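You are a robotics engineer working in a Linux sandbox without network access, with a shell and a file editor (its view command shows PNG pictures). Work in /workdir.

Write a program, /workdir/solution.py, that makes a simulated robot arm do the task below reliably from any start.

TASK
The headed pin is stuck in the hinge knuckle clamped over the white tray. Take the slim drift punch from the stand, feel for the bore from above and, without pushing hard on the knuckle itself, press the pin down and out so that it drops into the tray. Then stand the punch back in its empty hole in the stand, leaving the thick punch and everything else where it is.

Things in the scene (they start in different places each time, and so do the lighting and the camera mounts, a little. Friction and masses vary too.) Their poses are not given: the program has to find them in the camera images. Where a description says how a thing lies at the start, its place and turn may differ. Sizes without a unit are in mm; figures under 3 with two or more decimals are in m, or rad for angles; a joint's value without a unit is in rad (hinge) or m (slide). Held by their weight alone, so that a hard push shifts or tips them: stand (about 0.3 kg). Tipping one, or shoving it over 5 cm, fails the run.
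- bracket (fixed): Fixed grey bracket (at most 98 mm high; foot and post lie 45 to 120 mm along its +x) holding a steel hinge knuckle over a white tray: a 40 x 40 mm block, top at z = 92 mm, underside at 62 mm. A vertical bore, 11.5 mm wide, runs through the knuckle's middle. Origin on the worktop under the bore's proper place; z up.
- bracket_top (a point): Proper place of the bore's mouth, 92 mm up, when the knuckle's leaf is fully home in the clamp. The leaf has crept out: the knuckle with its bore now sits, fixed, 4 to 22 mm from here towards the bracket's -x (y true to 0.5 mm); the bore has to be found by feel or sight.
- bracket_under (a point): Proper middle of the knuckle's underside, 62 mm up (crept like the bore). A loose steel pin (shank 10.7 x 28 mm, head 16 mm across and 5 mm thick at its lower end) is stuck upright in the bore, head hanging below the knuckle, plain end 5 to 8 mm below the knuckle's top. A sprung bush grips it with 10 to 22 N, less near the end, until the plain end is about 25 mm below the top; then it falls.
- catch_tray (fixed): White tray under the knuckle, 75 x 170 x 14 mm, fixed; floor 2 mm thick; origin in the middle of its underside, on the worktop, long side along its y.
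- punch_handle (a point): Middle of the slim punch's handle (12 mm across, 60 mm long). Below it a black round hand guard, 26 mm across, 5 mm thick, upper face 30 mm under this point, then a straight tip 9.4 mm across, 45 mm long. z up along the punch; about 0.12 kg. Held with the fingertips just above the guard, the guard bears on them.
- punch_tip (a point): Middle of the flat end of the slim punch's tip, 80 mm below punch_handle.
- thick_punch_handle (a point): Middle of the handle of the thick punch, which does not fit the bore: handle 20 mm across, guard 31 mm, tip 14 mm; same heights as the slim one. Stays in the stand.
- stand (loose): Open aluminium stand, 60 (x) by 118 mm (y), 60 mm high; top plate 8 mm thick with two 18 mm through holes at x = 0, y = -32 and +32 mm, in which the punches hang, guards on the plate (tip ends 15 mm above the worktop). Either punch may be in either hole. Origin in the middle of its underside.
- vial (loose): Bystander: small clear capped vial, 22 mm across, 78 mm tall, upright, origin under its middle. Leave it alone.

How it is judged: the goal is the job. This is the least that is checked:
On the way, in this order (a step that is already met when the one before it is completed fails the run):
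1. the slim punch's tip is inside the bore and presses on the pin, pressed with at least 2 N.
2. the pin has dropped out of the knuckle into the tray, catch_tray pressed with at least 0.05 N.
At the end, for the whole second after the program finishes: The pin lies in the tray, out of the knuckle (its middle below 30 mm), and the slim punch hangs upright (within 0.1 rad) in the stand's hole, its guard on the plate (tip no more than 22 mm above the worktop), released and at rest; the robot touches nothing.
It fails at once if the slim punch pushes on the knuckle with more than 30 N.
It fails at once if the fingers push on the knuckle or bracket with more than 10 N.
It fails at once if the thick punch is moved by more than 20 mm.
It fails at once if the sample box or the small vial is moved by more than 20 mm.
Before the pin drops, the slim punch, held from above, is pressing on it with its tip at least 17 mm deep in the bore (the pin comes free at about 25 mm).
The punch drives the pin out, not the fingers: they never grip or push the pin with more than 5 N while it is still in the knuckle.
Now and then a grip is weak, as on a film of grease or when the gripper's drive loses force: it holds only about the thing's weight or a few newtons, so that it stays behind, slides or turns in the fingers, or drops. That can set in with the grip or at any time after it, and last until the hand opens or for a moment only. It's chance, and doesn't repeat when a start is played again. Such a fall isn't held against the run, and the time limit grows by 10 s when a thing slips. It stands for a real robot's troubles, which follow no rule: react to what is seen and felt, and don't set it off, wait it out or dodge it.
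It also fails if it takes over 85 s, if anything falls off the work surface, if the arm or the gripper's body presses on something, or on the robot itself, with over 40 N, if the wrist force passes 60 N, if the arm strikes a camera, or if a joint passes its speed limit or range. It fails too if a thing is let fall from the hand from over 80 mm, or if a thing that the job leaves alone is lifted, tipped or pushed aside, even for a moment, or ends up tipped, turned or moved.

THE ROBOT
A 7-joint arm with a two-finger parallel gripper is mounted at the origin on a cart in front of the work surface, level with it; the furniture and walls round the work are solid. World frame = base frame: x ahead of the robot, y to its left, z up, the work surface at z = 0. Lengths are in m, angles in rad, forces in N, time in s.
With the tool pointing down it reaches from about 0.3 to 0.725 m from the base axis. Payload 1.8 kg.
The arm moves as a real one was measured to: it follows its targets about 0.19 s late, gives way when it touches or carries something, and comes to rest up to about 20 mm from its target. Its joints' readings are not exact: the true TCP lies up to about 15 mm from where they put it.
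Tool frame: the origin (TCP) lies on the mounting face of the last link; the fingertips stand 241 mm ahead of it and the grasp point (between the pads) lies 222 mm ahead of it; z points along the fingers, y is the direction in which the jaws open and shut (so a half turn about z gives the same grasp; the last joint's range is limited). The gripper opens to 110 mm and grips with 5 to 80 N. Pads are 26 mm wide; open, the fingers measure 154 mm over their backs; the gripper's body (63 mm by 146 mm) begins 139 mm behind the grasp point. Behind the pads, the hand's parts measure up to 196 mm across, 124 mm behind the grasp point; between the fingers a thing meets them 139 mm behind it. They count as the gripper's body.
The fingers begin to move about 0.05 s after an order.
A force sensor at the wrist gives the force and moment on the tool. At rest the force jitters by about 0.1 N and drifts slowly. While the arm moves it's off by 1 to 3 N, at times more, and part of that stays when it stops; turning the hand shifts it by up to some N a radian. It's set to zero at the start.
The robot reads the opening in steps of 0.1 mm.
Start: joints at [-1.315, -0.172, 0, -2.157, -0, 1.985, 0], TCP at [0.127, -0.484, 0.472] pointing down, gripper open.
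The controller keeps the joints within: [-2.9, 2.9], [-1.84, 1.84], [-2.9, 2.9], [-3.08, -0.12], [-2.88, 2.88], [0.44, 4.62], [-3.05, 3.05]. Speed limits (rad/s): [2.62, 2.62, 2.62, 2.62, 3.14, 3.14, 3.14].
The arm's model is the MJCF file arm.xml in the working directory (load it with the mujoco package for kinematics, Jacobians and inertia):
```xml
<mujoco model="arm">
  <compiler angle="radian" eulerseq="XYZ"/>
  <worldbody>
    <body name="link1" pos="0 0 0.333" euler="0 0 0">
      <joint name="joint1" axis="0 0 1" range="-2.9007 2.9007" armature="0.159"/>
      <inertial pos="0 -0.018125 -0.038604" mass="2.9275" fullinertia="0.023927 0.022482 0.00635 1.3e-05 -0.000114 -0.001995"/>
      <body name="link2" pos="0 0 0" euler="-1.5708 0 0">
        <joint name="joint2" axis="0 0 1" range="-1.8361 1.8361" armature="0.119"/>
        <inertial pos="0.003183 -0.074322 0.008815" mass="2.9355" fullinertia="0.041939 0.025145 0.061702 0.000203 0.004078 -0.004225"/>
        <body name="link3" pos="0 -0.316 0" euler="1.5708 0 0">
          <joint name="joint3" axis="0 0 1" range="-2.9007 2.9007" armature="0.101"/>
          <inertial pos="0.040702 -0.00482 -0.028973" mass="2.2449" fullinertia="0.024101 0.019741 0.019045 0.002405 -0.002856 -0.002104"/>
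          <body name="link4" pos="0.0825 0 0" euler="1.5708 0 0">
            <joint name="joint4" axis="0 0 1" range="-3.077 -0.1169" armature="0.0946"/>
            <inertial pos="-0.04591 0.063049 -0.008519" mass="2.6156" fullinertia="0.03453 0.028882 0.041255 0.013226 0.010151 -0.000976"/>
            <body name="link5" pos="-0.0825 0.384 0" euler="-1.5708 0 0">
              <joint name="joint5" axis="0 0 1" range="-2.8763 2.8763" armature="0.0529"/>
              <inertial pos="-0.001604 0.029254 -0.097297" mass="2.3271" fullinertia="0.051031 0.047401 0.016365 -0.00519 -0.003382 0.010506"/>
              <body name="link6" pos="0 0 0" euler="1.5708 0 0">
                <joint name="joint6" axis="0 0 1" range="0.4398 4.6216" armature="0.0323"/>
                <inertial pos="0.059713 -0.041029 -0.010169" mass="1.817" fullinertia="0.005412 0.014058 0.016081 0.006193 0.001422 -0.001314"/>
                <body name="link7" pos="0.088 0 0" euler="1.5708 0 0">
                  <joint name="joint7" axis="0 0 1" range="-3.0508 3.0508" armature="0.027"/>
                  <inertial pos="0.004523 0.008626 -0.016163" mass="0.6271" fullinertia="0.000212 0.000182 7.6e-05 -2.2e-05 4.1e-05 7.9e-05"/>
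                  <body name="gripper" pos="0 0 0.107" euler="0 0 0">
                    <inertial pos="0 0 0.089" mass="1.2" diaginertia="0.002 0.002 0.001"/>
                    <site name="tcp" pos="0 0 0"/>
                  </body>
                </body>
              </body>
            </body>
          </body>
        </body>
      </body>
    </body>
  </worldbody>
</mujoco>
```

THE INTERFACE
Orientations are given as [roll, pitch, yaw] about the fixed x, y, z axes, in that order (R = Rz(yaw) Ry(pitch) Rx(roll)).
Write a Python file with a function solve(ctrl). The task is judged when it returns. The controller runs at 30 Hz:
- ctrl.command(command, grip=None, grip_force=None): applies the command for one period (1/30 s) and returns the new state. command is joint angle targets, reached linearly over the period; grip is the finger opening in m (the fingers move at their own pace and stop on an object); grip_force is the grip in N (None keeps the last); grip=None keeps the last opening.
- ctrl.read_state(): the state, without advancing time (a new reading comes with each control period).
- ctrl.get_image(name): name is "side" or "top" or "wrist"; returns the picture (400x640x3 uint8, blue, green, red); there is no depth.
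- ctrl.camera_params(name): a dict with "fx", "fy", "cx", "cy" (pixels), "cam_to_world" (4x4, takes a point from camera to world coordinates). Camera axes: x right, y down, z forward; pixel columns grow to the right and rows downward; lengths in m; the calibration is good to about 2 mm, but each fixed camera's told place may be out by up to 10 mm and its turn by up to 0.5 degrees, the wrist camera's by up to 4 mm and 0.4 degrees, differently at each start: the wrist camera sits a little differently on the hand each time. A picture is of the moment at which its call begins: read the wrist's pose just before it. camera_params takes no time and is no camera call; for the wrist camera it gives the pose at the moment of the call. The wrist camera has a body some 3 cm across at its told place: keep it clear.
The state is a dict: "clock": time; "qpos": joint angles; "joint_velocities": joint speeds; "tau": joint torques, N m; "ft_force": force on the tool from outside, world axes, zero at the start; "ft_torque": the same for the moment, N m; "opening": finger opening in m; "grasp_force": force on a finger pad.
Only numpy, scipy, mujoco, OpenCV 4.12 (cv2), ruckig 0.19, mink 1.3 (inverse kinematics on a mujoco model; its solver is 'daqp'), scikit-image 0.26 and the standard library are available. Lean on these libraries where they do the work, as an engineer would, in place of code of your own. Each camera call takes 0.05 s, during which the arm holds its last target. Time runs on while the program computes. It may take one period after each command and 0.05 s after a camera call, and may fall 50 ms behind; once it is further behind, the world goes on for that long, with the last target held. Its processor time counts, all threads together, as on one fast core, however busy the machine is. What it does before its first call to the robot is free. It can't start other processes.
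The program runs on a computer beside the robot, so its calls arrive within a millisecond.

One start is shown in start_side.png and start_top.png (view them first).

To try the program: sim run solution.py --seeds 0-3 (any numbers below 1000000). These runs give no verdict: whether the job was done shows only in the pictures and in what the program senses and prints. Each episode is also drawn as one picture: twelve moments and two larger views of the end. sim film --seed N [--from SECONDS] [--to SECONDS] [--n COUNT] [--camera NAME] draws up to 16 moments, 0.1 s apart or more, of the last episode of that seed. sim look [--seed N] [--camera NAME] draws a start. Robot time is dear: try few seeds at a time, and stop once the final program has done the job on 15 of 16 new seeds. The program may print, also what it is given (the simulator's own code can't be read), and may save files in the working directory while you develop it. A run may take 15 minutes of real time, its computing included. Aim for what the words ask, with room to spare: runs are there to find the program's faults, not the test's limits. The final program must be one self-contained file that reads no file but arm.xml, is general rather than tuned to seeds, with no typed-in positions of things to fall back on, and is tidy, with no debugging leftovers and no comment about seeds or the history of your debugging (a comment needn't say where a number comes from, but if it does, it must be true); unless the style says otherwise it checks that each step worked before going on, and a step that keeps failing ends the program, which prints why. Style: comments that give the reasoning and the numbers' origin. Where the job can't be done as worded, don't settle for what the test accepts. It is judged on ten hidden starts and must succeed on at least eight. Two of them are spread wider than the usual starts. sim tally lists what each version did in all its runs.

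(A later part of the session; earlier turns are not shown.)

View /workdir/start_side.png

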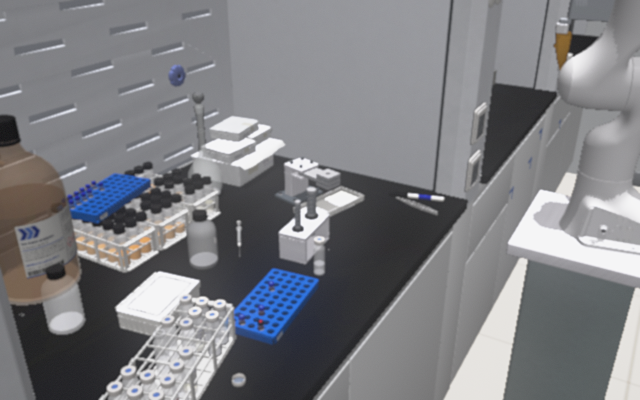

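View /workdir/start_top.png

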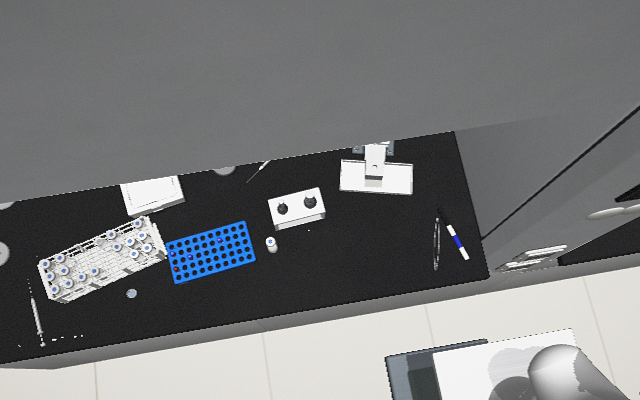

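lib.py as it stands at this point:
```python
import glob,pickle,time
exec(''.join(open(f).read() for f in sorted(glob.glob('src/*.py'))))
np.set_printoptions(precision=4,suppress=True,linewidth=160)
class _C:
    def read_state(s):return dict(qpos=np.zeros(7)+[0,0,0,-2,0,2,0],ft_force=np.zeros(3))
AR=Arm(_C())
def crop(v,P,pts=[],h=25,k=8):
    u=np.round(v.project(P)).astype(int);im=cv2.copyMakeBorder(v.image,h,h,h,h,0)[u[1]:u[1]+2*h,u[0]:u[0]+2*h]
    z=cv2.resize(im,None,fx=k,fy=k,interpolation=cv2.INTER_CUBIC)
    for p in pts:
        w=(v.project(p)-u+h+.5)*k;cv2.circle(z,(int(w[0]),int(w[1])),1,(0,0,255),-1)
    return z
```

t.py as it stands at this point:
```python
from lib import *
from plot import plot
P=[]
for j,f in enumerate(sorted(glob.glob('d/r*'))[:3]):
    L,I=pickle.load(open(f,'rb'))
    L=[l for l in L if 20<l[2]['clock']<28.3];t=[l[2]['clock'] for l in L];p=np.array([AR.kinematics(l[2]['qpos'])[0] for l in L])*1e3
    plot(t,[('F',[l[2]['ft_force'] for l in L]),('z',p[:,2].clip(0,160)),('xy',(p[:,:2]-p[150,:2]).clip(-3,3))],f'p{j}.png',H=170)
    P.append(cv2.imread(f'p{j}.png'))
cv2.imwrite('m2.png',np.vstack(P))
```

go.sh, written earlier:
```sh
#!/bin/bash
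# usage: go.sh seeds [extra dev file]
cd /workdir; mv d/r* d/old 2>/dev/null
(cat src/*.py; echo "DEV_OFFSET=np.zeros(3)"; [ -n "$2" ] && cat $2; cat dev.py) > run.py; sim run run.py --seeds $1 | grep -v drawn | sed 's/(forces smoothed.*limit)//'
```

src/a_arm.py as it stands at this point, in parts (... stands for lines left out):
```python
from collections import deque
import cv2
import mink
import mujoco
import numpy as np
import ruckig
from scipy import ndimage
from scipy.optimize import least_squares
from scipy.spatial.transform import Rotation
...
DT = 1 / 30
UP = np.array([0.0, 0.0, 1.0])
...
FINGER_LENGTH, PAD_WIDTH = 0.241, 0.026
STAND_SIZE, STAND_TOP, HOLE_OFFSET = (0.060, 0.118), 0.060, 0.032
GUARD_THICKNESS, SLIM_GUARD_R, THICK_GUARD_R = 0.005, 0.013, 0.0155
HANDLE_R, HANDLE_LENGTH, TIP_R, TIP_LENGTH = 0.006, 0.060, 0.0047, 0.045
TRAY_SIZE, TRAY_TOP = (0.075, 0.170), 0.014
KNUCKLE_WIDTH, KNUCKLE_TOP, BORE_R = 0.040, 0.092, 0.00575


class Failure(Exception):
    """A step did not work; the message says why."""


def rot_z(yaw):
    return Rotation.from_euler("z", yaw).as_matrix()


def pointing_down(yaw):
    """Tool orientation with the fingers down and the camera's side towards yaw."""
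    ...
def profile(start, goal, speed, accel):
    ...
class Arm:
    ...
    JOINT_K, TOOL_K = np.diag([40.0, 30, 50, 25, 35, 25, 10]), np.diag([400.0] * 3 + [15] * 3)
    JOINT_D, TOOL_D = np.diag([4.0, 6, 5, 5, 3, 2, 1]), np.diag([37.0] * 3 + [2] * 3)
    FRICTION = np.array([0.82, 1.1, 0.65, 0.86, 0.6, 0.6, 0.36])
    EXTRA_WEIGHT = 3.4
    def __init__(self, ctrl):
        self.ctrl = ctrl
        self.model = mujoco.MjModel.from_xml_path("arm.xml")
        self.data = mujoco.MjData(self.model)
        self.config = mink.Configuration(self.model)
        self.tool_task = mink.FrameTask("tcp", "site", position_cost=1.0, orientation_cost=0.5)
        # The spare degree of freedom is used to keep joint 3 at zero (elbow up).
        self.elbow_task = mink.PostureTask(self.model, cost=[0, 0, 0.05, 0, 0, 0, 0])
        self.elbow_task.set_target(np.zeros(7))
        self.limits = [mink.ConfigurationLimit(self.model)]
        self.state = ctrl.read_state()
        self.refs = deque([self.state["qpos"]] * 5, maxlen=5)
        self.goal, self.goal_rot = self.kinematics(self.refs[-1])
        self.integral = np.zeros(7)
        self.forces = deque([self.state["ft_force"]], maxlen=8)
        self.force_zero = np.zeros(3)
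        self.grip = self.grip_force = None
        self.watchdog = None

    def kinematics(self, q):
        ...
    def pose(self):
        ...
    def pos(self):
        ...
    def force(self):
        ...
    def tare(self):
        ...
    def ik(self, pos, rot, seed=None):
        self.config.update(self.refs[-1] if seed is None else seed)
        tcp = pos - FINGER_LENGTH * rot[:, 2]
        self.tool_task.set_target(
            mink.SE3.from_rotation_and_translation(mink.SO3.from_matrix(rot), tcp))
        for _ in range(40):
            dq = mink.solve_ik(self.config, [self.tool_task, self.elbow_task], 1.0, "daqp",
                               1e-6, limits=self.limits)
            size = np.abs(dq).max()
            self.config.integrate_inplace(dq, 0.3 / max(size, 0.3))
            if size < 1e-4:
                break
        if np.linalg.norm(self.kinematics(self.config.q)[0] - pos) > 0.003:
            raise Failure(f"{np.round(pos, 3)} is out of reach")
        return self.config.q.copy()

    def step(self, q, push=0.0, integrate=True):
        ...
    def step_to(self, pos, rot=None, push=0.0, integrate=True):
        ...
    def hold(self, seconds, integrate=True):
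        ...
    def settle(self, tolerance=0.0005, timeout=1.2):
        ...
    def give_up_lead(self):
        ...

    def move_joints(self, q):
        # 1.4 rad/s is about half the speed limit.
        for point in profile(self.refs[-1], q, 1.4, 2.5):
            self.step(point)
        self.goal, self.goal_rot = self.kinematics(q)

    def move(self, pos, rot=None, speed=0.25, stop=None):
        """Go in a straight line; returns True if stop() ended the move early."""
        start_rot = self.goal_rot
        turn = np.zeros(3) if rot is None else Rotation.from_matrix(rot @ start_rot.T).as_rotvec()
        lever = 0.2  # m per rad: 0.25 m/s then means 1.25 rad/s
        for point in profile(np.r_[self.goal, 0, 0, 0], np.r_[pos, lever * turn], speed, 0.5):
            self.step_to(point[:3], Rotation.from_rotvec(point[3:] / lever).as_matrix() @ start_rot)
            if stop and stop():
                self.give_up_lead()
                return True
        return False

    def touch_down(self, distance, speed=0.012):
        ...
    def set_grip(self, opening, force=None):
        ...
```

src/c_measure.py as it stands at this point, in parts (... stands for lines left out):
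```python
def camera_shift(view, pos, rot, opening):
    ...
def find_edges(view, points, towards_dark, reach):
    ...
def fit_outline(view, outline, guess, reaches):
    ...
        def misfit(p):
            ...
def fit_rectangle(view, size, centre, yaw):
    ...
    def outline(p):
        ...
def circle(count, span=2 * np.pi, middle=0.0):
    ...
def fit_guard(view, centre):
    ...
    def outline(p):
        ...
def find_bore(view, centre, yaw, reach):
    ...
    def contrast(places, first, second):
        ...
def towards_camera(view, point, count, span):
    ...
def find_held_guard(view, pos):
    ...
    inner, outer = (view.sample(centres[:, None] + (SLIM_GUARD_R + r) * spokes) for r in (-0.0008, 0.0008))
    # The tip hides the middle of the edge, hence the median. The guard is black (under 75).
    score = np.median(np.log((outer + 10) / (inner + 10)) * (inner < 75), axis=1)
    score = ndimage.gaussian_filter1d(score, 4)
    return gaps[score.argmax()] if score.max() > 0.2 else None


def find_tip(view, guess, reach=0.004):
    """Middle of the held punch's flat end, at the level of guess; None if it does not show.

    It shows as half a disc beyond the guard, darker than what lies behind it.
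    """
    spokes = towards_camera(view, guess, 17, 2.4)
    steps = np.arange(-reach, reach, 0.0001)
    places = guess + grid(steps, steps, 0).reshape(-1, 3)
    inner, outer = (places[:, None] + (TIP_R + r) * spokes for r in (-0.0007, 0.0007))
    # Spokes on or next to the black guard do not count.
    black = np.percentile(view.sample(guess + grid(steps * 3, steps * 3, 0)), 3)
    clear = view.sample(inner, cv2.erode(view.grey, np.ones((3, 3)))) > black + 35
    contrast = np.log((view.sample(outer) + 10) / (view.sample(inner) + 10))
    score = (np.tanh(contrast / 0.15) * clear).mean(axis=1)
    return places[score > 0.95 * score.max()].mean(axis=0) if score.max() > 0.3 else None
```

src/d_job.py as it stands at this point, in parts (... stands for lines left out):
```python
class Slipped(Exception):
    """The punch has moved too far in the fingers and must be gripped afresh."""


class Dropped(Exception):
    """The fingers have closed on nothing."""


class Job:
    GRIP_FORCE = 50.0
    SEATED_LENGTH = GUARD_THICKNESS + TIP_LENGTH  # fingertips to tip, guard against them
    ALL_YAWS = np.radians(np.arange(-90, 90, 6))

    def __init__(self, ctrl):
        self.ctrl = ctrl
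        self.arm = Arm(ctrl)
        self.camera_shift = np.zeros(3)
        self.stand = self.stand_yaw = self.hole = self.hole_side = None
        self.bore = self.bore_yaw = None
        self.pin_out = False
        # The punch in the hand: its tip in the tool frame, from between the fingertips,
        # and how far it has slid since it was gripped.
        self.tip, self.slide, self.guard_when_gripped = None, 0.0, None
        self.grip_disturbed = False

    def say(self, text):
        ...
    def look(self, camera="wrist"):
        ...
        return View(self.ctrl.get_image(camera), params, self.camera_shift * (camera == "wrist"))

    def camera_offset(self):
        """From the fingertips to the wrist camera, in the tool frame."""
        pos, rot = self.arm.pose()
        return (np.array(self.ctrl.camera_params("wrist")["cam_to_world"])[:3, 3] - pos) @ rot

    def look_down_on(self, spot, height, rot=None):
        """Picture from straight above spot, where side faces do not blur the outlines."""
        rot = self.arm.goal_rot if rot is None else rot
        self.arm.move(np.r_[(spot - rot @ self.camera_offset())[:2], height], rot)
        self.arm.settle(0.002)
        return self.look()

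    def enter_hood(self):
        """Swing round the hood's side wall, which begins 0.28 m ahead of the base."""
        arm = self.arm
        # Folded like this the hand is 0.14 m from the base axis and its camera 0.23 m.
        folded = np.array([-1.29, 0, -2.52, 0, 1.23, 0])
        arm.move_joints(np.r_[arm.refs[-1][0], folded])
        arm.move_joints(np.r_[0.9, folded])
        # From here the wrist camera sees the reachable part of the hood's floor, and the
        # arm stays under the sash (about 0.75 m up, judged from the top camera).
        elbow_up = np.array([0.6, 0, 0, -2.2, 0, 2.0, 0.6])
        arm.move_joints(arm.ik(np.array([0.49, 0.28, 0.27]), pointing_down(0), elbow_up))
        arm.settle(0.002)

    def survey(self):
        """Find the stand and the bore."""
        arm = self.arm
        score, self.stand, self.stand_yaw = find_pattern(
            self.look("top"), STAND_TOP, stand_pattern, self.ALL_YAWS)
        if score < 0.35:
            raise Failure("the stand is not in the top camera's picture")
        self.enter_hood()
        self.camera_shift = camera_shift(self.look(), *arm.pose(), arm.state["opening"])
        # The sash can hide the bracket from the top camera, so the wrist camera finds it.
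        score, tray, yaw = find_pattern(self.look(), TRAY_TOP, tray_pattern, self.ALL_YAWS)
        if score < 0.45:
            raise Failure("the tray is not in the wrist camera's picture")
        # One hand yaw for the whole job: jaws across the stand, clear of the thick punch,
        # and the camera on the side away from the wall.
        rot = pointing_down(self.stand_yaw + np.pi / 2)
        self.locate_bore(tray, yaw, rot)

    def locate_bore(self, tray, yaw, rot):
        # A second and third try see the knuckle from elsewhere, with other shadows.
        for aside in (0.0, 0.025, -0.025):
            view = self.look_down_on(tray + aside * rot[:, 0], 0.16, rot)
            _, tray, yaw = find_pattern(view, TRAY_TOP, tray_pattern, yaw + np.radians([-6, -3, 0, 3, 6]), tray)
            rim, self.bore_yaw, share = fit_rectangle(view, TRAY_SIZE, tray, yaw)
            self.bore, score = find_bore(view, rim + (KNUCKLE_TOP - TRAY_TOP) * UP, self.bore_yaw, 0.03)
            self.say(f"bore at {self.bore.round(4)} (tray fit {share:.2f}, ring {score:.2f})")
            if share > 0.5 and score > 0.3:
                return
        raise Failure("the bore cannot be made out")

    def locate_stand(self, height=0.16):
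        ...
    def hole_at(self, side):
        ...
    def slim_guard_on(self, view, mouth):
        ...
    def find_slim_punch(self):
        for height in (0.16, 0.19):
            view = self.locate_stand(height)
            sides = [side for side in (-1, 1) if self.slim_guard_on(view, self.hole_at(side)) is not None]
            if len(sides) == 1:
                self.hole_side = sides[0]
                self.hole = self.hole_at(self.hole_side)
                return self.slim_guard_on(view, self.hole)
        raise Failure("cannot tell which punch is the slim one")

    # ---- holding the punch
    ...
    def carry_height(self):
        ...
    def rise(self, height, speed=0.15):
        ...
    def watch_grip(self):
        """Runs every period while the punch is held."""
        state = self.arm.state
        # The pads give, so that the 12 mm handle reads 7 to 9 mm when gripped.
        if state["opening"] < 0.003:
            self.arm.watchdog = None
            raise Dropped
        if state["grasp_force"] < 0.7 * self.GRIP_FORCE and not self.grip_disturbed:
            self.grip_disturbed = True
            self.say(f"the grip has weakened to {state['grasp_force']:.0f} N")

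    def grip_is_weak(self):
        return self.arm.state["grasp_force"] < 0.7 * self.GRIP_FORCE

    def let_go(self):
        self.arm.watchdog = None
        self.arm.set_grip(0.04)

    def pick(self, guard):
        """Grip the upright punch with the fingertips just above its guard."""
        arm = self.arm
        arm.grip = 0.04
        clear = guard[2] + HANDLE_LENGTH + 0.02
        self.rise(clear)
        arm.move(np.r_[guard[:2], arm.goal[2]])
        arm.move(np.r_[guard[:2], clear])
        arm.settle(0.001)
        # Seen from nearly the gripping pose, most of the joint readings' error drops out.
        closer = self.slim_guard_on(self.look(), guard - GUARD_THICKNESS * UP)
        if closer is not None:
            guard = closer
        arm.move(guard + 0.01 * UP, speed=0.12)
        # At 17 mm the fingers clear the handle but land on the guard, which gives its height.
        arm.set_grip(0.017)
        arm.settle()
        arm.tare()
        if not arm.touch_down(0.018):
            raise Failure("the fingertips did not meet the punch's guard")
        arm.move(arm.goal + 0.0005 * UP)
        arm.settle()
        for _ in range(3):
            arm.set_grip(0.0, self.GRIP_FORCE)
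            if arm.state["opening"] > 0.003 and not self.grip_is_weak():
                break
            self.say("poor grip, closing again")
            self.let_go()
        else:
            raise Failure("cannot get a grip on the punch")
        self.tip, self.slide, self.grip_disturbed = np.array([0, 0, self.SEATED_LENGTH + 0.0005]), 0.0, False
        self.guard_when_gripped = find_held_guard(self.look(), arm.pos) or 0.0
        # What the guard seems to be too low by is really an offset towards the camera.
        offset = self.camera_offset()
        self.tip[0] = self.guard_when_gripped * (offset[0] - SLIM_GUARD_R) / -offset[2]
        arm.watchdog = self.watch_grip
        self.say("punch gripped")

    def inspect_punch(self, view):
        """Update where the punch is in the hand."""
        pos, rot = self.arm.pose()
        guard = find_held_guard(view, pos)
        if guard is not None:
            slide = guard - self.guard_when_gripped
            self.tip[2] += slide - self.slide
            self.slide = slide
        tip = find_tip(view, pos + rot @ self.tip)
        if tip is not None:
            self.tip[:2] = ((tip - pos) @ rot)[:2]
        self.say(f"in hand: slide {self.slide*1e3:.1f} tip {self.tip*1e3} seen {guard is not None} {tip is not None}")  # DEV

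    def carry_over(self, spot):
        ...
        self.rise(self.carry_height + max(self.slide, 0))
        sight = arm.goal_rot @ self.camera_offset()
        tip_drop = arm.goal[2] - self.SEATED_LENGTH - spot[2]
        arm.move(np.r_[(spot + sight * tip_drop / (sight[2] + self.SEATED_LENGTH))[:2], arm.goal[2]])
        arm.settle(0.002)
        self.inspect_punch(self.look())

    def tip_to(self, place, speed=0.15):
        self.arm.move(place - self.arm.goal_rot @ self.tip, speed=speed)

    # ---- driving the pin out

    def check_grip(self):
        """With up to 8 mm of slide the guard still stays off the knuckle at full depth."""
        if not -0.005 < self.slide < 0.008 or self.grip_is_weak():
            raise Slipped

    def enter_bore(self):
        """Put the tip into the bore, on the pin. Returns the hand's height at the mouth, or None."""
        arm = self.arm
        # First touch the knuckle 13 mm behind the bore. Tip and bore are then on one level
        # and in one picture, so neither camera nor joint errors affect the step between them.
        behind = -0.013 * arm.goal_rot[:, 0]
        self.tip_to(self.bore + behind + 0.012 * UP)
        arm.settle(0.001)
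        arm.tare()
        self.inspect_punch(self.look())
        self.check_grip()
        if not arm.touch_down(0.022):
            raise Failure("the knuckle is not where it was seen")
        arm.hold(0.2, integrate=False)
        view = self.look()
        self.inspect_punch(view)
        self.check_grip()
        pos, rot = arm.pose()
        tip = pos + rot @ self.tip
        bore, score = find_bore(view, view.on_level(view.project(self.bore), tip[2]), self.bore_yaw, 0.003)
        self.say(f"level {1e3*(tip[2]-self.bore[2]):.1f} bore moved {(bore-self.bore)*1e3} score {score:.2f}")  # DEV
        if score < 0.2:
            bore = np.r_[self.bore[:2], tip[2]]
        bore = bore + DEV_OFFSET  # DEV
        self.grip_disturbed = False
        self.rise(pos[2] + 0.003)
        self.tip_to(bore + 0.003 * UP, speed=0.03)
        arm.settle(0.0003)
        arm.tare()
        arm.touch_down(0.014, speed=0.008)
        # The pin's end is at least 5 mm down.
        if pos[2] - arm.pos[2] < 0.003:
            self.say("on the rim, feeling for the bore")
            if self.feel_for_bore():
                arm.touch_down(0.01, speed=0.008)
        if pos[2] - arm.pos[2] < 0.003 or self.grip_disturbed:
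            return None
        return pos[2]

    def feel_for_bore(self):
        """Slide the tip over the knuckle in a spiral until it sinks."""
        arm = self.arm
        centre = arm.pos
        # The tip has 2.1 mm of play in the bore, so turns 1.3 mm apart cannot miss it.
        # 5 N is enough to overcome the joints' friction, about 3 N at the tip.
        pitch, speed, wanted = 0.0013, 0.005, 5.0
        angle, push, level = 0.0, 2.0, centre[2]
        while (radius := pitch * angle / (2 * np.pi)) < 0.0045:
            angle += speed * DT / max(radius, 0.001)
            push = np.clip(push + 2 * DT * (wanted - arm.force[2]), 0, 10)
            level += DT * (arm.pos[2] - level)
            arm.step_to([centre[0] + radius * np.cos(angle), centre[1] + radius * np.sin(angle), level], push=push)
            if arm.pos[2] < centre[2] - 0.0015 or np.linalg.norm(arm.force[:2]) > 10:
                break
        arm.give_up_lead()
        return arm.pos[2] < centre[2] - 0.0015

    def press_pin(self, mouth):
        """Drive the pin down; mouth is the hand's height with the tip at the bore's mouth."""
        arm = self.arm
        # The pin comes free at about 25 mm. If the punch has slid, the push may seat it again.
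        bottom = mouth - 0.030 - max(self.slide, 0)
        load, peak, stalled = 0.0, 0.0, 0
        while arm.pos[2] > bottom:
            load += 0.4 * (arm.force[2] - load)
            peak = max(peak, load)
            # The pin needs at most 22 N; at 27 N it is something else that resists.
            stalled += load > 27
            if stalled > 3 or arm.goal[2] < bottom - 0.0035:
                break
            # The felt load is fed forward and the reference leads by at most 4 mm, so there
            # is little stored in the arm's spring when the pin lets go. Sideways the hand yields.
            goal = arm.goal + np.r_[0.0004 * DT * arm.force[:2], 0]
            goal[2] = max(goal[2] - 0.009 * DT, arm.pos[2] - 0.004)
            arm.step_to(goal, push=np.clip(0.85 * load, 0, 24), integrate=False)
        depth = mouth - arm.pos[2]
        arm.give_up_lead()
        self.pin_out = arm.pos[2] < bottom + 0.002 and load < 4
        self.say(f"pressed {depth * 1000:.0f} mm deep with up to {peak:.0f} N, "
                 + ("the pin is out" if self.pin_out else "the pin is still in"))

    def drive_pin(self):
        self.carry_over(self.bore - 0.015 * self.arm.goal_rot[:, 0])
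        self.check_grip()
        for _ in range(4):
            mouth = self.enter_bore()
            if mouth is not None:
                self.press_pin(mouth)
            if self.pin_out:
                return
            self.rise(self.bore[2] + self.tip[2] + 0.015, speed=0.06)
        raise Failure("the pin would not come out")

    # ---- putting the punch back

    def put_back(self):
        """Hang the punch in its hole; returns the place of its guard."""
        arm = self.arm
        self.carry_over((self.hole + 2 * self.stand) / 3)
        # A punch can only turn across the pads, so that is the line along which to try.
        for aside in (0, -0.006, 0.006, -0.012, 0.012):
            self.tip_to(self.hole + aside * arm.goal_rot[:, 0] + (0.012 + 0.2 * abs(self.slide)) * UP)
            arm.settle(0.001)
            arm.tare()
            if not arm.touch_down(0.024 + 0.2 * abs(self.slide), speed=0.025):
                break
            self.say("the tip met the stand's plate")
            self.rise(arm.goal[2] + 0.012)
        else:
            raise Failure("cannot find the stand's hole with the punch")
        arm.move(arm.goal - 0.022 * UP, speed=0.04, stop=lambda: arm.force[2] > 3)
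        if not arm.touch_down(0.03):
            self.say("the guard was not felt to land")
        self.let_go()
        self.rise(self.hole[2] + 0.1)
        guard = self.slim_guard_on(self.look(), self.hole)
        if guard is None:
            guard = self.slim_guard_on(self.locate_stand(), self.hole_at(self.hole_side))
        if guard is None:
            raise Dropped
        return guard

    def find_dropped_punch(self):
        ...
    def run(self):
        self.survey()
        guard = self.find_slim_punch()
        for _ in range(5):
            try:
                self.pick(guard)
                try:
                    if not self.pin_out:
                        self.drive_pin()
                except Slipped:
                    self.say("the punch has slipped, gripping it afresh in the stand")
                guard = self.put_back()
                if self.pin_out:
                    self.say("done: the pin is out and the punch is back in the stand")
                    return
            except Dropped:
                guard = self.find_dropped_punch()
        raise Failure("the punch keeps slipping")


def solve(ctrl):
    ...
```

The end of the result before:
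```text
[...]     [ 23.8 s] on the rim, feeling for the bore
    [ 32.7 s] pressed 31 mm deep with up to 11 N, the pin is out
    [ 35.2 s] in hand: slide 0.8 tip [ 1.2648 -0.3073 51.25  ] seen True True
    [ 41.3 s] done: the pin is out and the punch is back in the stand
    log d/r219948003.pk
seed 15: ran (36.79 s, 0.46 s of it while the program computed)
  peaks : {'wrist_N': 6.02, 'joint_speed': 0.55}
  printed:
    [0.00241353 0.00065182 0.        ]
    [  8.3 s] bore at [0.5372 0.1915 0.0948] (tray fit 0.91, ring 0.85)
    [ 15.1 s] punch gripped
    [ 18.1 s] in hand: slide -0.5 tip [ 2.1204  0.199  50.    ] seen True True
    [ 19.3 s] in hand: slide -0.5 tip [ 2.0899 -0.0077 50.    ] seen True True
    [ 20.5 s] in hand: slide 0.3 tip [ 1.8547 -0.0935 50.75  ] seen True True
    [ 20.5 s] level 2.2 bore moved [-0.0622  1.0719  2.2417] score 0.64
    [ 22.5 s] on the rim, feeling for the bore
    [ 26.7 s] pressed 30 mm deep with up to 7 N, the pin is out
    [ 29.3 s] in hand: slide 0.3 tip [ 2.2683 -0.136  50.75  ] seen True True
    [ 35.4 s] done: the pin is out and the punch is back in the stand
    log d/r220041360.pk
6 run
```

```bash
cd /workdir; sim film --seed 11 --from 6 --to 9 --n 6 --camera top; sim film --seed 11 --from 6 --to 9 --n 6 --camera side; ls -t pics | head -3; python - <<'E'
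import cv2,numpy as np,glob,os
f=sorted(glob.glob('pics/part*'),key=os.path.getmtime)[-2:];print(f)
cv2.imwrite('m.png',np.vstack([cv2.imread(x) for x in f]))
E
```

View /workdir/m.png

```text
picture: /workdir/pics/part_1_11.png
picture: /workdir/pics/part_2_11.png
part_2_11.png
part_1_11.png
film_21_15.png
['pics/part_1_11.png', 'pics/part_2_11.png']
```

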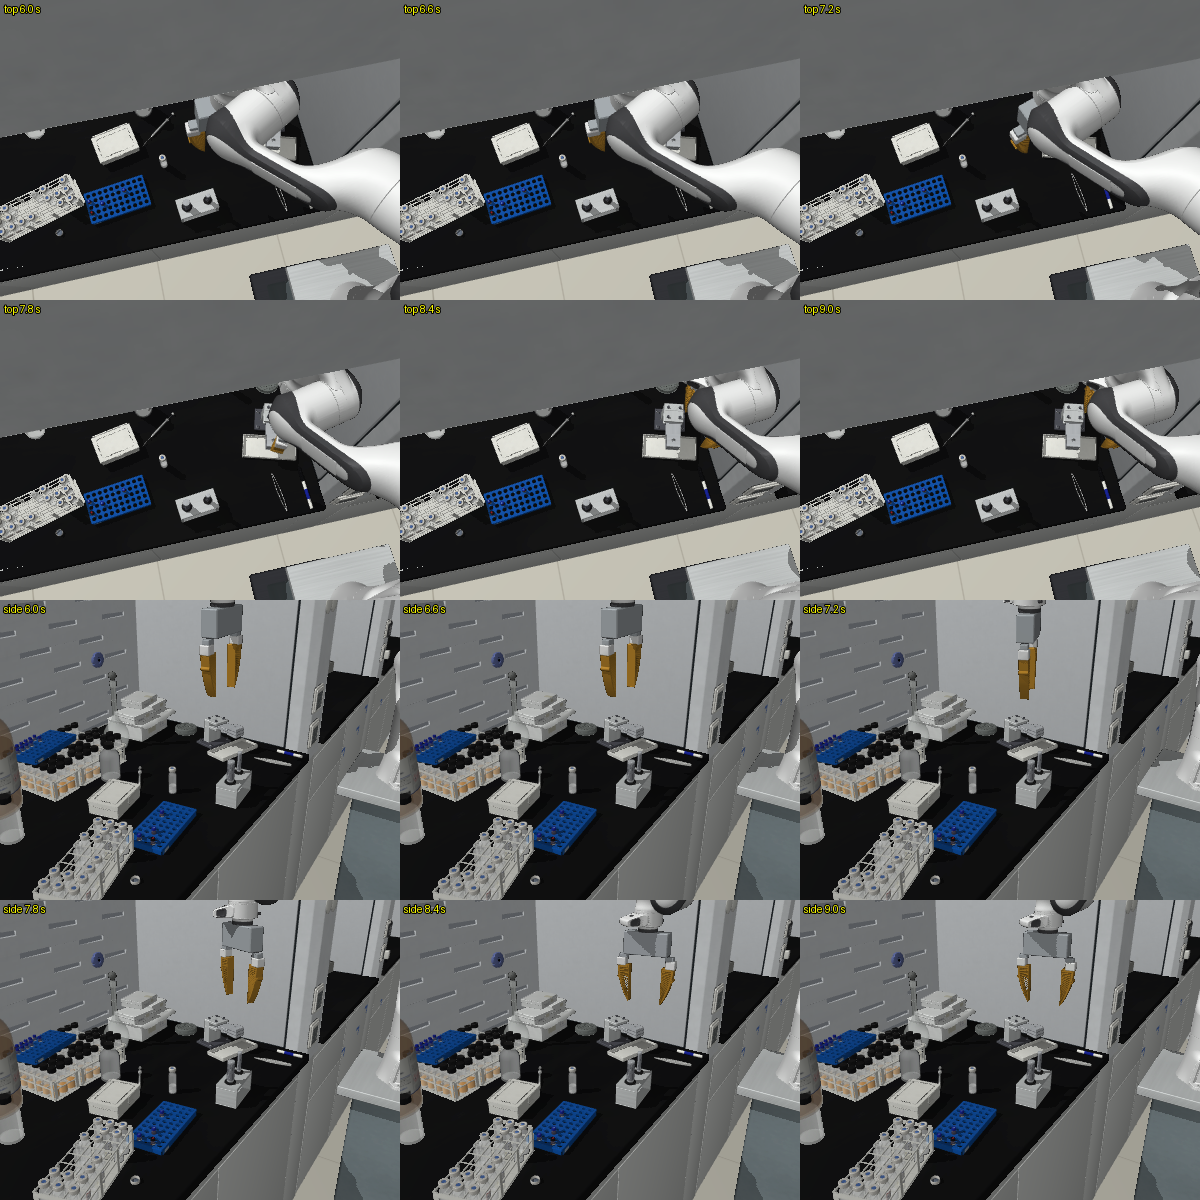

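```bash
cd /workdir; cat > t.py <<'E'
from lib import *
L,I=pickle.load(open('d/r219971373.pk','rb'))
for l in L[::2]:
    s=l[2]
    if 15.8<s['clock']<17.6 or (17.6<s['clock']<27 and int(s['clock']*15)%12==0):print(round(s['clock'],2),s['opening'],round(s['grasp_force'],2),s['ft_force'],AR.kinematics(s['qpos'])[0])
for p in [(.66,.12),(.6,.14),(.52,.13),(.45,.12)]:
  for q3 in (0,-.8):
    AR.elbow_task.set_target(np.array([0,0,q3,0,0,0,0.]));q=AR.ik(np.r_[p,.15],pointing_down(1.57),np.array([0.6, 0, 0, -2.2, 0, 2.0, -1]));AR.kinematics(q);a,b=AR.data.xpos[4],AR.data.xpos[5]
    print(p,q.round(2),a+(b-a)*(.29-a[0])/(b[0]-a[0]))
E
python t.py
```

```text
15.82 0.017024 0.4 [ 1.4603 -0.0568  0.7759] [0.4683 0.3229 0.0707]
15.88 0.017024 0.4 [1.599  0.0135 0.767 ] [0.4683 0.3229 0.0707]
15.95 0.017024 0.33 [1.4473 0.1198 0.5771] [0.4682 0.3228 0.0708]
16.02 0.017024 0.27 [1.5587 0.08   0.6616] [0.468  0.3227 0.0708]
16.08 0.017024 0.34 [ 1.4854 -0.1597  0.508 ] [0.4679 0.3226 0.0708]
16.15 0.017024 0.35 [ 1.5948 -0.102   0.6936] [0.4678 0.3226 0.0708]
16.22 0.00896 48.58 [ 2.5646 -0.5139  3.1799] [0.4677 0.3226 0.0708]
16.28 0.008832 50.14 [ 0.9257 -0.2134 -0.013 ] [0.4676 0.3225 0.071 ]
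16.4 0.008192 28.63 [ 1.1548 -0.1966  0.1424] [0.4676 0.3225 0.071 ]
16.47 0.008447999999999999 25.65 [ 1.1472 -0.2927  0.2077] [0.4676 0.3225 0.071 ]
16.53 0.008447999999999999 25.47 [ 1.1435 -0.0211 -0.249 ] [0.4676 0.3225 0.071 ]
16.6 0.008447999999999999 25.45 [ 1.1961 -0.1075 -1.8193] [0.4673 0.3223 0.0714]
16.67 0.008447999999999999 25.46 [ 1.4546  0.0502 -1.8016] [0.4667 0.3219 0.0731]
16.73 0.008447999999999999 25.46 [ 1.3927 -0.1472 -2.7051] [0.4667 0.3219 0.0772]
16.8 0.008447999999999999 25.46 [ 1.888   0.142  -2.6847] [0.467  0.3221 0.084 ]
16.87 0.008447999999999999 25.46 [ 1.7097  0.3209 -1.9517] [0.4674 0.3224 0.0932]
16.93 0.008447999999999999 25.46 [ 2.5096 -0.6221 -0.4193] [0.4677 0.3226 0.1038]
17.0 0.008447999999999999 25.46 [ 1.4809  0.2586 -1.0582] [0.4678 0.3226 0.1146]
17.07 0.008447999999999999 25.46 [ 1.0327  0.4875 -1.1996] [0.4677 0.3226 0.1252]
17.13 0.008447999999999999 25.46 [ 1.0091 -0.3118 -1.2349] [0.4674 0.3224 0.1354]
17.2 0.008447999999999999 25.46 [ 0.7367 -0.0509 -0.8945] [0.4671 0.3222 0.1454]
17.27 0.008447999999999999 25.46 [ 1.0904  0.4183 -1.1842] [0.4669 0.322  0.1553]
17.33 0.008447999999999999 25.46 [ 1.8341 -0.2272 -1.1268] [0.4669 0.322  0.1651]
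17.4 0.008447999999999999 25.46 [ 1.5001 -0.2555 -1.7237] [0.467  0.3221 0.1751]
17.47 0.008447999999999999 25.46 [ 0.9134 -0.5344 -1.1554] [0.4671 0.3222 0.1851]
17.53 0.008447999999999999 25.46 [ 0.7498 -0.7241 -0.9236] [0.4672 0.3223 0.1949]
18.4 0.008447999999999999 25.46 [ 0.1436  0.921  -1.3324] [0.5042 0.3168 0.2198]
19.2 0.008447999999999999 25.46 [ 1.8222  0.1197 -0.6769] [0.6267 0.2961 0.2182]
20.05 0.008447999999999999 25.46 [ 1.9985  0.282  -0.8316] [0.5915 0.3056 0.2198]
20.85 0.008447999999999999 25.46 [ 1.3622 -0.5853 -1.3078] [0.4755 0.3289 0.2202]
21.63 0.008447999999999999 25.46 [ 1.2057 -0.1519 -1.3889] [0.4716 0.3259 0.1896]
22.43 0.008447999999999999 25.46 [ 1.4881  0.0856 -0.8999] [0.4668 0.3189 0.1268]
23.23 0.008447999999999999 25.46 [ 0.8148 -0.2861 -1.3053] [0.467  0.3191 0.1155]
24.03 0.008447999999999999 25.46 [ 1.3467 -0.1107 -1.1711] [0.4674 0.3194 0.0994]
24.83 0.008447999999999999 25.46 [ 1.0581 -0.1741 -1.1679] [0.4675 0.3194 0.0788]
25.63 0.010112 5.34 [ 1.1213 -0.6323  0.5778] [0.4673 0.3193 0.0709]
26.43 0.039936 0.0 [ 0.8649 -0.1914 -0.8308] [0.4678 0.3196 0.0914]
(0.66, 0.12) [ 0.18  0.41  0.   -1.61 -0.    2.02 -1.39] [0.29   0.0527 0.5677]
(0.66, 0.12) [ 0.83  0.54 -0.8  -1.6   0.41  1.96 -1.63] [0.29   0.1184 0.554 ]
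(0.6, 0.14) [ 0.23  0.24 -0.   -1.86 -0.    2.1  -1.34] [0.29   0.0677 0.5736]
(0.6, 0.14) [ 0.96  0.33 -0.8  -1.85  0.27  2.07 -1.52] [0.29   0.1108 0.5666]
(0.52, 0.13) [ 0.24  0.01 -0.   -2.17 -0.    2.18 -1.33] [0.29   0.0725 0.5597]
(0.52, 0.13) [ 1.04  0.01 -0.8  -2.17  0.01  2.18 -1.33] [0.29   0.074  0.5596]
(0.45, 0.12) [ 0.26 -0.2  -0.   -2.4  -0.    2.2  -1.31] [0.29   0.0773 0.5329]
(0.45, 0.12) [ 1.09 -0.28 -0.8  -2.39 -0.25  2.18 -1.12] [0.29   0.0484 0.5354]
```

```bash
cd /workdir; python - <<'E'
def sub(f,*pairs):
    s=open(f).read()
    for a,b in pairs:
        assert s.count(a)==1,(a,s.count(a));s=s.replace(a,b)
    open(f,'w').write(s)
sub('src/a_arm.py',
('''        # The spare degree of freedom is used to keep joint 3 at zero (elbow up).
''','''        # The spare degree of freedom keeps joint 3 at the angle "swivel" (0 is elbow up).
'''),
("        self.elbow_task.set_target(np.zeros(7))\n","        self.swivel = 0.0\n"),
("        tcp = pos - FINGER","        self.elbow_task.set_target(np.full(7, self.swivel))\n        tcp = pos - FINGER"),
("def move(self, pos, rot=None, speed=0.25, stop=None):","def move(self, pos, rot=None, speed=0.25, swivel=None, stop=None):"),
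('''        for point in profile(np.r_[self.goal, 0, 0, 0], np.r_[pos, lever * turn], speed, 0.5):
            self.step_to(point[:3], Rotation.from_rotvec(point[3:] / lever).as_matrix() @ start_rot)
''','''        start = np.r_[self.goal, 0, 0, 0, lever * self.swivel]
        end = np.r_[pos, lever * turn, lever * (self.swivel if swivel is None else swivel)]
        for point in profile(start, end, speed, 0.5):
            self.swivel = point[6] / lever
            self.step_to(point[:3], Rotation.from_rotvec(point[3:6] / lever).as_matrix() @ start_rot)
'''))
sub('src/c_measure.py',
("def find_tip(view, guess, reach=0.004):","def find_tip(view, guess, rot):"),
('''    It shows as half a disc beyond the guard, darker than what lies behind it.
''','''    It shows as half a disc beyond the guard, darker than what lies behind it. The pads
    centre it along the jaws (y of the tool's rot), so it is sought mostly across them.
'''),
('''    steps = np.arange(-reach, reach, 0.0001)
    places = guess + grid(steps, steps, 0).reshape(-1, 3)
''','''    steps = np.arange(-0.005, 0.005, 0.0001)
    places = guess + grid(steps, steps[np.abs(steps) < 0.0012], 0).reshape(-1, 3) @ rot.T
'''),("steps * 3, steps * 3","steps * 2.5, steps * 2.5"))
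s=open('src/d_job.py').read()
def cut(a,b,new):
    global s
    i=s.index(a);j=s.index(b,i);s=s[:i]+new+s[j:]
cut("    GRIP_FORCE =","    SEATED","    GRIP_FORCE, MAX_GRIP_FORCE = 50.0, 80.0\n")
cut("        self.stand = self.stand_yaw =","        self.pin_out = False","""        self.stand = self.stand_yaw = self.hole = self.hole_side = None
        self.bore = self.bore_yaw = self.work_rot = None
""")
s=s.replace("        self.grip_disturbed = False\n\n    def say","        self.weak_since = None\n\n    def say")
cut("    def look_down_on","    def enter_hood",'''    def look_down_on(self, spot, height):
        """Picture from straight above spot, where side faces do not blur the outlines.

        The camera is turned to the far side of the hand; turned sideways it would put the
        hand 75 mm nearer to the hood's side wall.
        """
        rot = pointing_down(0)
        self.arm.move(np.r_[(spot - rot @ self.camera_offset())[:2], height], rot, swivel=swivel_for(spot))
        self.arm.settle(0.002)
        return self.look()

''')
s=s.replace("class Job:",'''def swivel_for(place):
    """Joint 3 angle that keeps the forearm off the front edge of the hood's side wall.

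    With the elbow up, the forearm lies over the line from the base to place. It is swung
    away if that line passes within 0.1 m of the edge. By the arm's model this gains 40 to
    65 mm at full reach and nothing within 0.52 m, where the upper arm stands upright.
    """
    gap = place[1] * WALL_EDGE[0] / place[0] - WALL_EDGE[1]
    return -0.8 * np.interp(gap, [0.06, 0.1], [1, 0]) * np.interp(np.hypot(*place[:2]), [0.52, 0.57], [0, 1])


class Job:''')
s=s.replace('''wall, which begins 0.28 m ahead of the base."""''','''wall."""''')
cut("        # The sash can hide","        score, tray","        arm.grip = self.OPEN\n        # The sash can hide the bracket from the top camera, so the wrist camera finds it.\n")
cut("        # One hand yaw","        # A second",'''        self.locate_bore(tray, yaw)

    def locate_bore(self, tray, yaw):
''')
s=s.replace("tray + aside * rot[:, 0], 0.16, rot)","tray + [aside, 0, 0], 0.16)")
s=s.replace("    SEATED_LENGTH =","    OPEN = 0.04  # leaves 14 mm on either side of the handle\n    SEATED_LENGTH =")
s=s.replace("set_grip(0.04)","set_grip(self.OPEN)").replace("        arm.grip = 0.04\n","")
s=s.replace('''                self.hole = self.hole_at(self.hole_side)
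''','''                self.hole = self.hole_at(self.hole_side)
                # One hand yaw for all the work: jaws across the stand, clear of the thick
                # punch, and the camera on the side away from the wall.
                self.work_rot = pointing_down((self.stand_yaw + np.pi / 2) % np.pi)
''')
cut("        if state[\"grasp_force\"] < 0.7 * self.GRIP_FORCE and","    def let_go",'''        if self.grip_is_weak() and self.arm.grip_force < self.MAX_GRIP_FORCE:
            self.say(f"the grip has weakened to {state['grasp_force']:.0f} N, squeezing harder")
            self.arm.grip_force = self.MAX_GRIP_FORCE

    def grip_is_weak(self):
        return self.arm.state["grasp_force"] < 0.8 * self.arm.grip_force

''')
s=s.replace("        self.weak_since = None\n","")
s=s.replace("self.set_grip","self.set_grip")
cut("        arm.move(np.r_[guard[:2], arm.goal[2]])","        arm.move(guard + 0.01",'''        arm.move(np.r_[guard[:2], arm.goal[2]], self.work_rot, swivel=swivel_for(guard))
        arm.move(np.r_[guard[:2], clear])
        arm.settle(0.001)
        # Seen from nearly the gripping pose, most of the joint readings' error drops out.
        closer = self.slim_guard_on(self.look(), guard - GUARD_THICKNESS * UP)
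        if closer is None:
            self.say("no clear close view of the guard, going by the earlier one")
        else:
            if np.linalg.norm(guard - self.hole) < SLIM_GUARD_R:
                self.hole = self.hole + closer - guard
            guard = closer
''')
cut("        self.tip, self.slide, self.grip_disturbed =","        self.guard_when_gripped = find","        self.tip, self.slide = np.array([0, 0, self.SEATED_LENGTH + 0.0005]), 0.0\n")
cut("    def inspect_punch","    def tip_to",'''    def measure_slide(self, view):
        guard = find_held_guard(view, self.arm.pos)
        if guard is not None:
            slide = guard - self.guard_when_gripped
            self.tip[2] += slide - self.slide
            self.slide = slide
        self.say(f"slide {self.slide*1e3:.1f} {guard is not None}")  # DEV

    def measure_tip(self, view):
        pos, rot = self.arm.pose()
        tip = find_tip(view, pos + rot @ (self.tip * [1, 0, 1]), rot)
        if tip is not None:
            self.tip[:2] = ((tip - pos) @ rot)[:2]
        self.say(f"tip {self.tip*1e3} {tip is not None}")  # DEV

    def tip_place(self):
        pos, rot = self.arm.pose()
        return pos + rot @ self.tip

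    def lift(self):
        self.rise(self.carry_height + max(self.slide, 0))

    def carry_over(self, spot):
        """Carry the punch to where the camera sees it against the light surface at spot."""
        arm = self.arm
        self.lift()
        sight = arm.goal_rot @ self.camera_offset()
        tip_height = arm.goal[2] - self.SEATED_LENGTH - spot[2]
        place = spot + sight * tip_height / (sight[2] + self.SEATED_LENGTH)
        arm.move(np.r_[place[:2], arm.goal[2]], swivel=swivel_for(spot))
        arm.settle(0.002)
        view = self.look()
        self.measure_slide(view)
        return view

''')
cut("    def check_grip","    def feel_for_bore",'''    def check_slide(self):
        """With up to 8 mm of slide the guard still stays off the knuckle at full depth."""
        if not -0.005 < self.slide < 0.008:
            raise Slipped

    def sight_bore(self):
        """Touch the knuckle 13 mm behind the bore and return the place of the bore's mouth.

        Tip and bore are then on one level and in one picture, so the errors of the camera
        and of the joint readings hardly affect the step from one to the other.
        """
        arm = self.arm
        for clearance in (0.03, 0.012):
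            self.tip_to(self.bore - 0.013 * arm.goal_rot[:, 0] + clearance * UP)
        arm.settle(0.001)
        arm.tare()
        view = self.look()
        self.measure_slide(view)
        self.check_slide()
        self.bore, score = self.refine_bore(view, self.bore[2], 0.007)
        self.tip_to(self.bore - 0.013 * arm.goal_rot[:, 0] + 0.01 * UP, speed=0.03)
        if not arm.touch_down(0.02):
            raise Failure("the knuckle is not where it was seen")
        arm.hold(0.2, integrate=False)
        view = self.look()
        self.measure_slide(view)
        self.check_slide()
        self.measure_tip(view)
        return self.refine_bore(view, self.tip_place()[2], 0.003)[0] + DEV_OFFSET

    def refine_bore(self, view, level, reach):
        guess = view.on_level(view.project(self.bore), level)
        bore, score = find_bore(view, guess, self.bore_yaw, reach)
        self.say(f"bore moved {(bore-self.bore)*1e3} score {score:.2f}")  # DEV
        return (bore if score > 0.2 else np.r_[self.bore[:2], level]), score

    def enter_bore(self, mouth):
        """Put the tip into the bore, on the pin; returns whether it is there."""
        arm = self.arm
        self.rise(arm.goal[2] + 0.003)
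        self.tip_to(mouth + 0.003 * UP, speed=0.03)
        arm.settle(0.0003)
        arm.tare()
        arm.touch_down(0.014, speed=0.008)
        # The pin's end is at least 5 mm down, so 3 mm tells it from the rim.
        if mouth[2] - self.tip_place()[2] < 0.003:
            self.say("on the rim, feeling for the bore")
            if self.feel_for_bore():
                arm.touch_down(0.01, speed=0.008)
        # A punch sliding up in the fingers would also let the hand sink.
        self.measure_slide(self.look())
        self.say(f"depth {1e3*(mouth[2] - self.tip_place()[2]):.1f}")  # DEV
        return mouth[2] - self.tip_place()[2] > 0.003

''')
s=s.replace('''        for clearance in (0.03, 0.012):
            self.tip_to(self.bore - 0.013 * arm.goal_rot[:, 0] + clearance * UP)
''','''        behind = -0.013 * arm.goal_rot[:, 0]
        self.tip_to(self.bore + behind + 0.012 * UP)
''').replace("self.bore - 0.013 * arm.goal_rot[:, 0] + 0.01 * UP","self.bore + behind + 0.01 * UP")
s=s.replace("self.bore, score = self.refine_bore","self.bore = self.refine_bore").replace("0.003)[0] + DEV_OFFSET","0.003) + DEV_OFFSET").replace("return (bore if score > 0.2 else np.r_[self.bore[:2], level]), score","return bore if score > 0.2 else np.r_[self.bore[:2], level]")
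s=s.replace('''"""Drive the pin down; mouth is the hand's height with the tip at the bore's mouth."""''','''"""Drive the pin down until it has gone or will go no further."""''')
s=s.replace("bottom = mouth - 0.030 - max(self.slide, 0)","bottom = mouth[2] + self.tip[2] - max(self.slide, 0) - 0.030")
s=s.replace("depth = mouth - arm.pos[2]","depth = mouth[2] - self.tip_place()[2]")
cut("    def drive_pin","    # ---- putting",'''    def drive_pin(self):
        self.lift()
        if self.grip_is_weak():
            raise Slipped
        self.carry_over(self.bore - 0.008 * self.work_rot[:, 0])
        self.check_slide()
        for _ in range(3):
            mouth = self.sight_bore()
            if self.enter_bore(mouth):
                self.press_pin(mouth)
            if self.pin_out:
                return
            self.rise(self.bore[2] + self.tip[2] + 0.015, speed=0.06)
            if self.grip_is_weak():
                raise Slipped
        self.put_back()
        raise Failure("the pin would not come out")

    def hang_in_knuckle(self):
        """Set the punch down in the empty bore; returns the place of its guard."""
        self.arm.touch_down(0.02)
        self.let_go()
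        return self.bore + GUARD_THICKNESS * UP

''')
s=s.replace("        self.carry_over((self.hole + 2 * self.stand) / 3)\n","        self.measure_tip(self.carry_over((self.hole + 2 * self.stand) / 3))\n")
s=s.replace('''                try:
                    if not self.pin_out:
                        self.drive_pin()
                except Slipped:
                    self.say("the punch has slipped, gripping it afresh in the stand")
''','''                if not self.pin_out:
                    try:
                        self.drive_pin()
                    except Slipped:
                        self.say("the grip is unsafe, gripping afresh in the stand")
                    if self.pin_out and self.grip_is_weak():
                        self.say("the grip is unsafe, gripping afresh in the knuckle")
                        guard = self.hang_in_knuckle()
                        continue
''')
open('src/d_job.py','w').write(s)
sub('src/a_arm.py',("\n\n\nclass Failure","\n# Front edge (x, y) of the fume hood's right side wall, read off the top camera's picture.\nWALL_EDGE = (0.28, 0.0)\n\n\nclass Failure"))
E
sed -i 's/^(cat src/(cat src/' go.sh; ./go.sh 11; ./go.sh 20-26
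```

```text
seed 11: ran (40.8 s, 0.78 s of it while the program computed)
  peaks : {'wrist_N': 6.63, 'joint_speed': 0.55}
  printed:
    [  8.0 s] bore at [0.5239 0.1091 0.0993] (tray fit 0.83, ring 0.87)
    [ 17.2 s] punch gripped
    [ 20.8 s] slide 0.8 True
    [ 22.0 s] slide 0.8 True
    [ 22.0 s] bore moved [ 0.  -0.9  0. ] score 0.86
    [ 24.0 s] slide 0.8 True
    [ 24.0 s] tip [ 0.3797  0.0471 51.25  ] True
    [ 24.0 s] bore moved [-0.7218 -0.1519 -3.0758] score 0.85
    [ 26.7 s] slide 0.8 True
    [ 26.7 s] depth 6.3
    [ 29.6 s] pressed 31 mm deep with up to 8 N, the pin is out
    [ 32.9 s] slide 1.0 True
    [ 32.9 s] tip [ 0.6932  0.1128 51.5   ] True
    [ 39.5 s] done: the pin is out and the punch is back in the stand
    log d/r220378277.pk
1 run
seed 20: ran (38.53 s, 0.82 s of it while the program computed)
  peaks : {'wrist_N': 7.02, 'joint_speed': 0.55}
  printed:
    [  8.0 s] bore at [0.6099 0.2645 0.0988] (tray fit 0.92, ring 0.89)
    [ 16.6 s] punch gripped
    [ 19.8 s] slide 0.0 True
    [ 21.1 s] slide 0.0 True
    [ 21.1 s] bore moved [-0.4 -2.2 -0. ] score 0.47
    [ 22.7 s] slide 0.3 True
    [ 22.7 s] tip [ 1.8668 -0.6791 50.75  ] True
    [ 22.7 s] bore moved [-0.4258  0.4613 -1.0248] score 0.52
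    [ 25.4 s] slide 0.0 True
    [ 25.4 s] depth 6.5
    [ 28.2 s] pressed 30 mm deep with up to 8 N, the pin is out
    [ 30.9 s] slide 0.3 True
    [ 30.9 s] tip [ 2.0503 -0.5487 50.75  ] True
    [ 37.2 s] done: the pin is out and the punch is back in the stand
    log d/r220468291.pk
seed 21: ran (38.6 s, 0.68 s of it while the program computed)
  peaks : {'wrist_N': 8.84, 'joint_speed': 0.55}
  printed:
    [  7.9 s] bore at [0.594  0.3103 0.0993] (tray fit 0.92, ring 0.89)
    [ 15.8 s] punch gripped
    [ 16.8 s] the grip has weakened to 38 N, squeezing harder
    [ 18.7 s] slide 5.3 True
    [ 19.9 s] slide 5.3 True
    [ 19.9 s] bore moved [ 1.2 -1.4  0. ] score 0.45
    [ 21.6 s] slide 5.0 True
    [ 21.6 s] tip [ 0.5101  0.2534 55.5   ] True
    [ 21.6 s] bore moved [-0.5949  0.3117 -0.9129] score 0.46
    [ 25.0 s] slide 5.5 True
    [ 25.0 s] depth 6.6
    [ 28.4 s] pressed 36 mm deep with up to 10 N, the pin is out
    [ 31.0 s] slide 6.3 True
    [ 31.0 s] tip [ 1.1732  0.1972 56.75  ] True
    [ 37.2 s] done: the pin is out and the punch is back in the stand
    log d/r220464773.pk
seed 22: ran (38.06 s, 0.74 s of it while the program computed)
  peaks : {'wrist_N': 6.5, 'joint_speed': 0.55}
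  printed:
    [  7.8 s] bore at [0.5188 0.238  0.0985] (tray fit 0.91, ring 0.78)
    [ 16.2 s] punch gripped
    [ 19.2 s] slide 1.5 True
    [ 20.4 s] slide 1.3 True
    [ 20.4 s] bore moved [ 0.3 -0.4 -0. ] score 0.62
    [ 22.2 s] slide 1.3 True
    [ 22.2 s] tip [ 0.2861 -0.0426 51.75  ] True
    [ 22.2 s] bore moved [-0.6946  0.1366 -2.4567] score 0.60
    [ 24.8 s] slide 1.0 True
    [ 24.8 s] depth 6.2
    [ 27.8 s] pressed 31 mm deep with up to 8 N, the pin is out
    [ 30.4 s] slide 1.5 True
    [ 30.4 s] tip [ 0.2245 -0.0444 52.    ] True
    [ 36.7 s] done: the pin is out and the punch is back in the stand
    log d/r220471902.pk
seed 23: ran (39.18 s, 1.29 s of it while the program computed)
  peaks : {'wrist_N': 8.19, 'joint_speed': 0.55}
  printed:
    [  7.9 s] bore at [0.518  0.2261 0.1005] (tray fit 0.92, ring 0.91)
    [ 16.3 s] punch gripped
    [ 19.4 s] slide 0.8 True
    [ 20.6 s] slide 1.0 True
    [ 20.6 s] bore moved [ 0.5 -0.5 -0. ] score 0.74
    [ 22.4 s] slide 0.8 True
    [ 22.4 s] tip [ 0.6498 -0.05   51.25  ] True
    [ 22.4 s] bore moved [-0.9489 -0.2191 -3.842 ] score 0.73
    [ 25.1 s] slide 1.3 True
    [ 25.1 s] depth 7.2
    [ 27.9 s] pressed 31 mm deep with up to 10 N, the pin is out
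    [ 30.8 s] slide 1.3 True
    [ 30.8 s] tip [ 1.1064 -0.0204 51.75  ] True
    [ 37.3 s] done: the pin is out and the punch is back in the stand
    log d/r220480045.pk
seed 24: ran (40.26 s, 0.88 s of it while the program computed)
  peaks : {'wrist_N': 7.1, 'joint_speed': 0.55}
  printed:
    [  7.9 s] bore at [0.6742 0.2454 0.0995] (tray fit 0.92, ring 0.90)
    [ 16.5 s] punch gripped
    [ 19.9 s] slide 2.0 True
    [ 21.2 s] slide 1.8 True
    [ 21.2 s] bore moved [ 0.3 -1.4  0. ] score 0.65
    [ 22.9 s] slide 1.5 True
    [ 22.9 s] tip [ 0.0722 -0.2658 52.    ] True
    [ 22.9 s] bore moved [-0.7311 -0.1493 -2.4176] score 0.62
    [ 26.5 s] slide 1.8 True
    [ 26.5 s] depth 5.9
    [ 29.6 s] pressed 32 mm deep with up to 9 N, the pin is out
    [ 32.5 s] slide 1.0 True
    [ 32.5 s] tip [ 0.1358 -0.4058 51.5   ] True
    [ 38.8 s] done: the pin is out and the punch is back in the stand
    log d/r220562318.pk
seed 25: ran (40.81 s, 1.16 s of it while the program computed)
  peaks : {'wrist_N': 8.26, 'joint_speed': 0.55}
  printed:
    [  8.1 s] bore at [0.6252 0.1961 0.1009] (tray fit 0.83, ring 0.88)
    [ 17.3 s] punch gripped
    [ 20.8 s] slide 1.3 True
    [ 22.1 s] slide 1.0 True
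    [ 22.1 s] bore moved [-0.6 -1.1 -0. ] score 0.89
    [ 24.0 s] slide 1.3 True
    [ 24.0 s] tip [-0.2243 -0.1678 51.75  ] True
    [ 24.0 s] bore moved [-0.7643 -0.1425 -3.8988] score 0.87
    [ 26.8 s] slide 1.3 True
    [ 26.8 s] depth 7.4
    [ 29.7 s] pressed 31 mm deep with up to 9 N, the pin is out
    [ 33.0 s] slide 0.8 True
    [ 33.0 s] tip [ 0.2144 -0.0502 51.25  ] True
    [ 39.5 s] done: the pin is out and the punch is back in the stand
    log d/r220566251.pk
seed 26: ran (39.28 s, 0.67 s of it while the program computed)
  peaks : {'wrist_N': 6.22, 'joint_speed': 0.55}
  printed:
    [  7.8 s] bore at [0.6653 0.2424 0.0995] (tray fit 0.91, ring 0.74)
    [ 16.1 s] punch gripped
    [ 19.3 s] slide 0.5 True
    [ 20.6 s] slide 0.8 True
    [ 20.6 s] bore moved [-0.3 -1.5  0. ] score 0.54
    [ 22.3 s] slide 0.8 True
    [ 22.3 s] tip [ 0.7678 -0.516  51.25  ] True
    [ 22.3 s] bore moved [-0.4194  0.174  -1.7753] score 0.52
    [ 25.9 s] slide 0.5 True
    [ 25.9 s] depth 7.4
    [ 28.7 s] pressed 31 mm deep with up to 7 N, the pin is out
    [ 31.5 s] slide 0.8 True
    [ 31.5 s] tip [ 0.8755 -0.5305 51.25  ] True
    [ 37.9 s] done: the pin is out and the punch is back in the stand
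    log d/r220566202.pk
7 run
```

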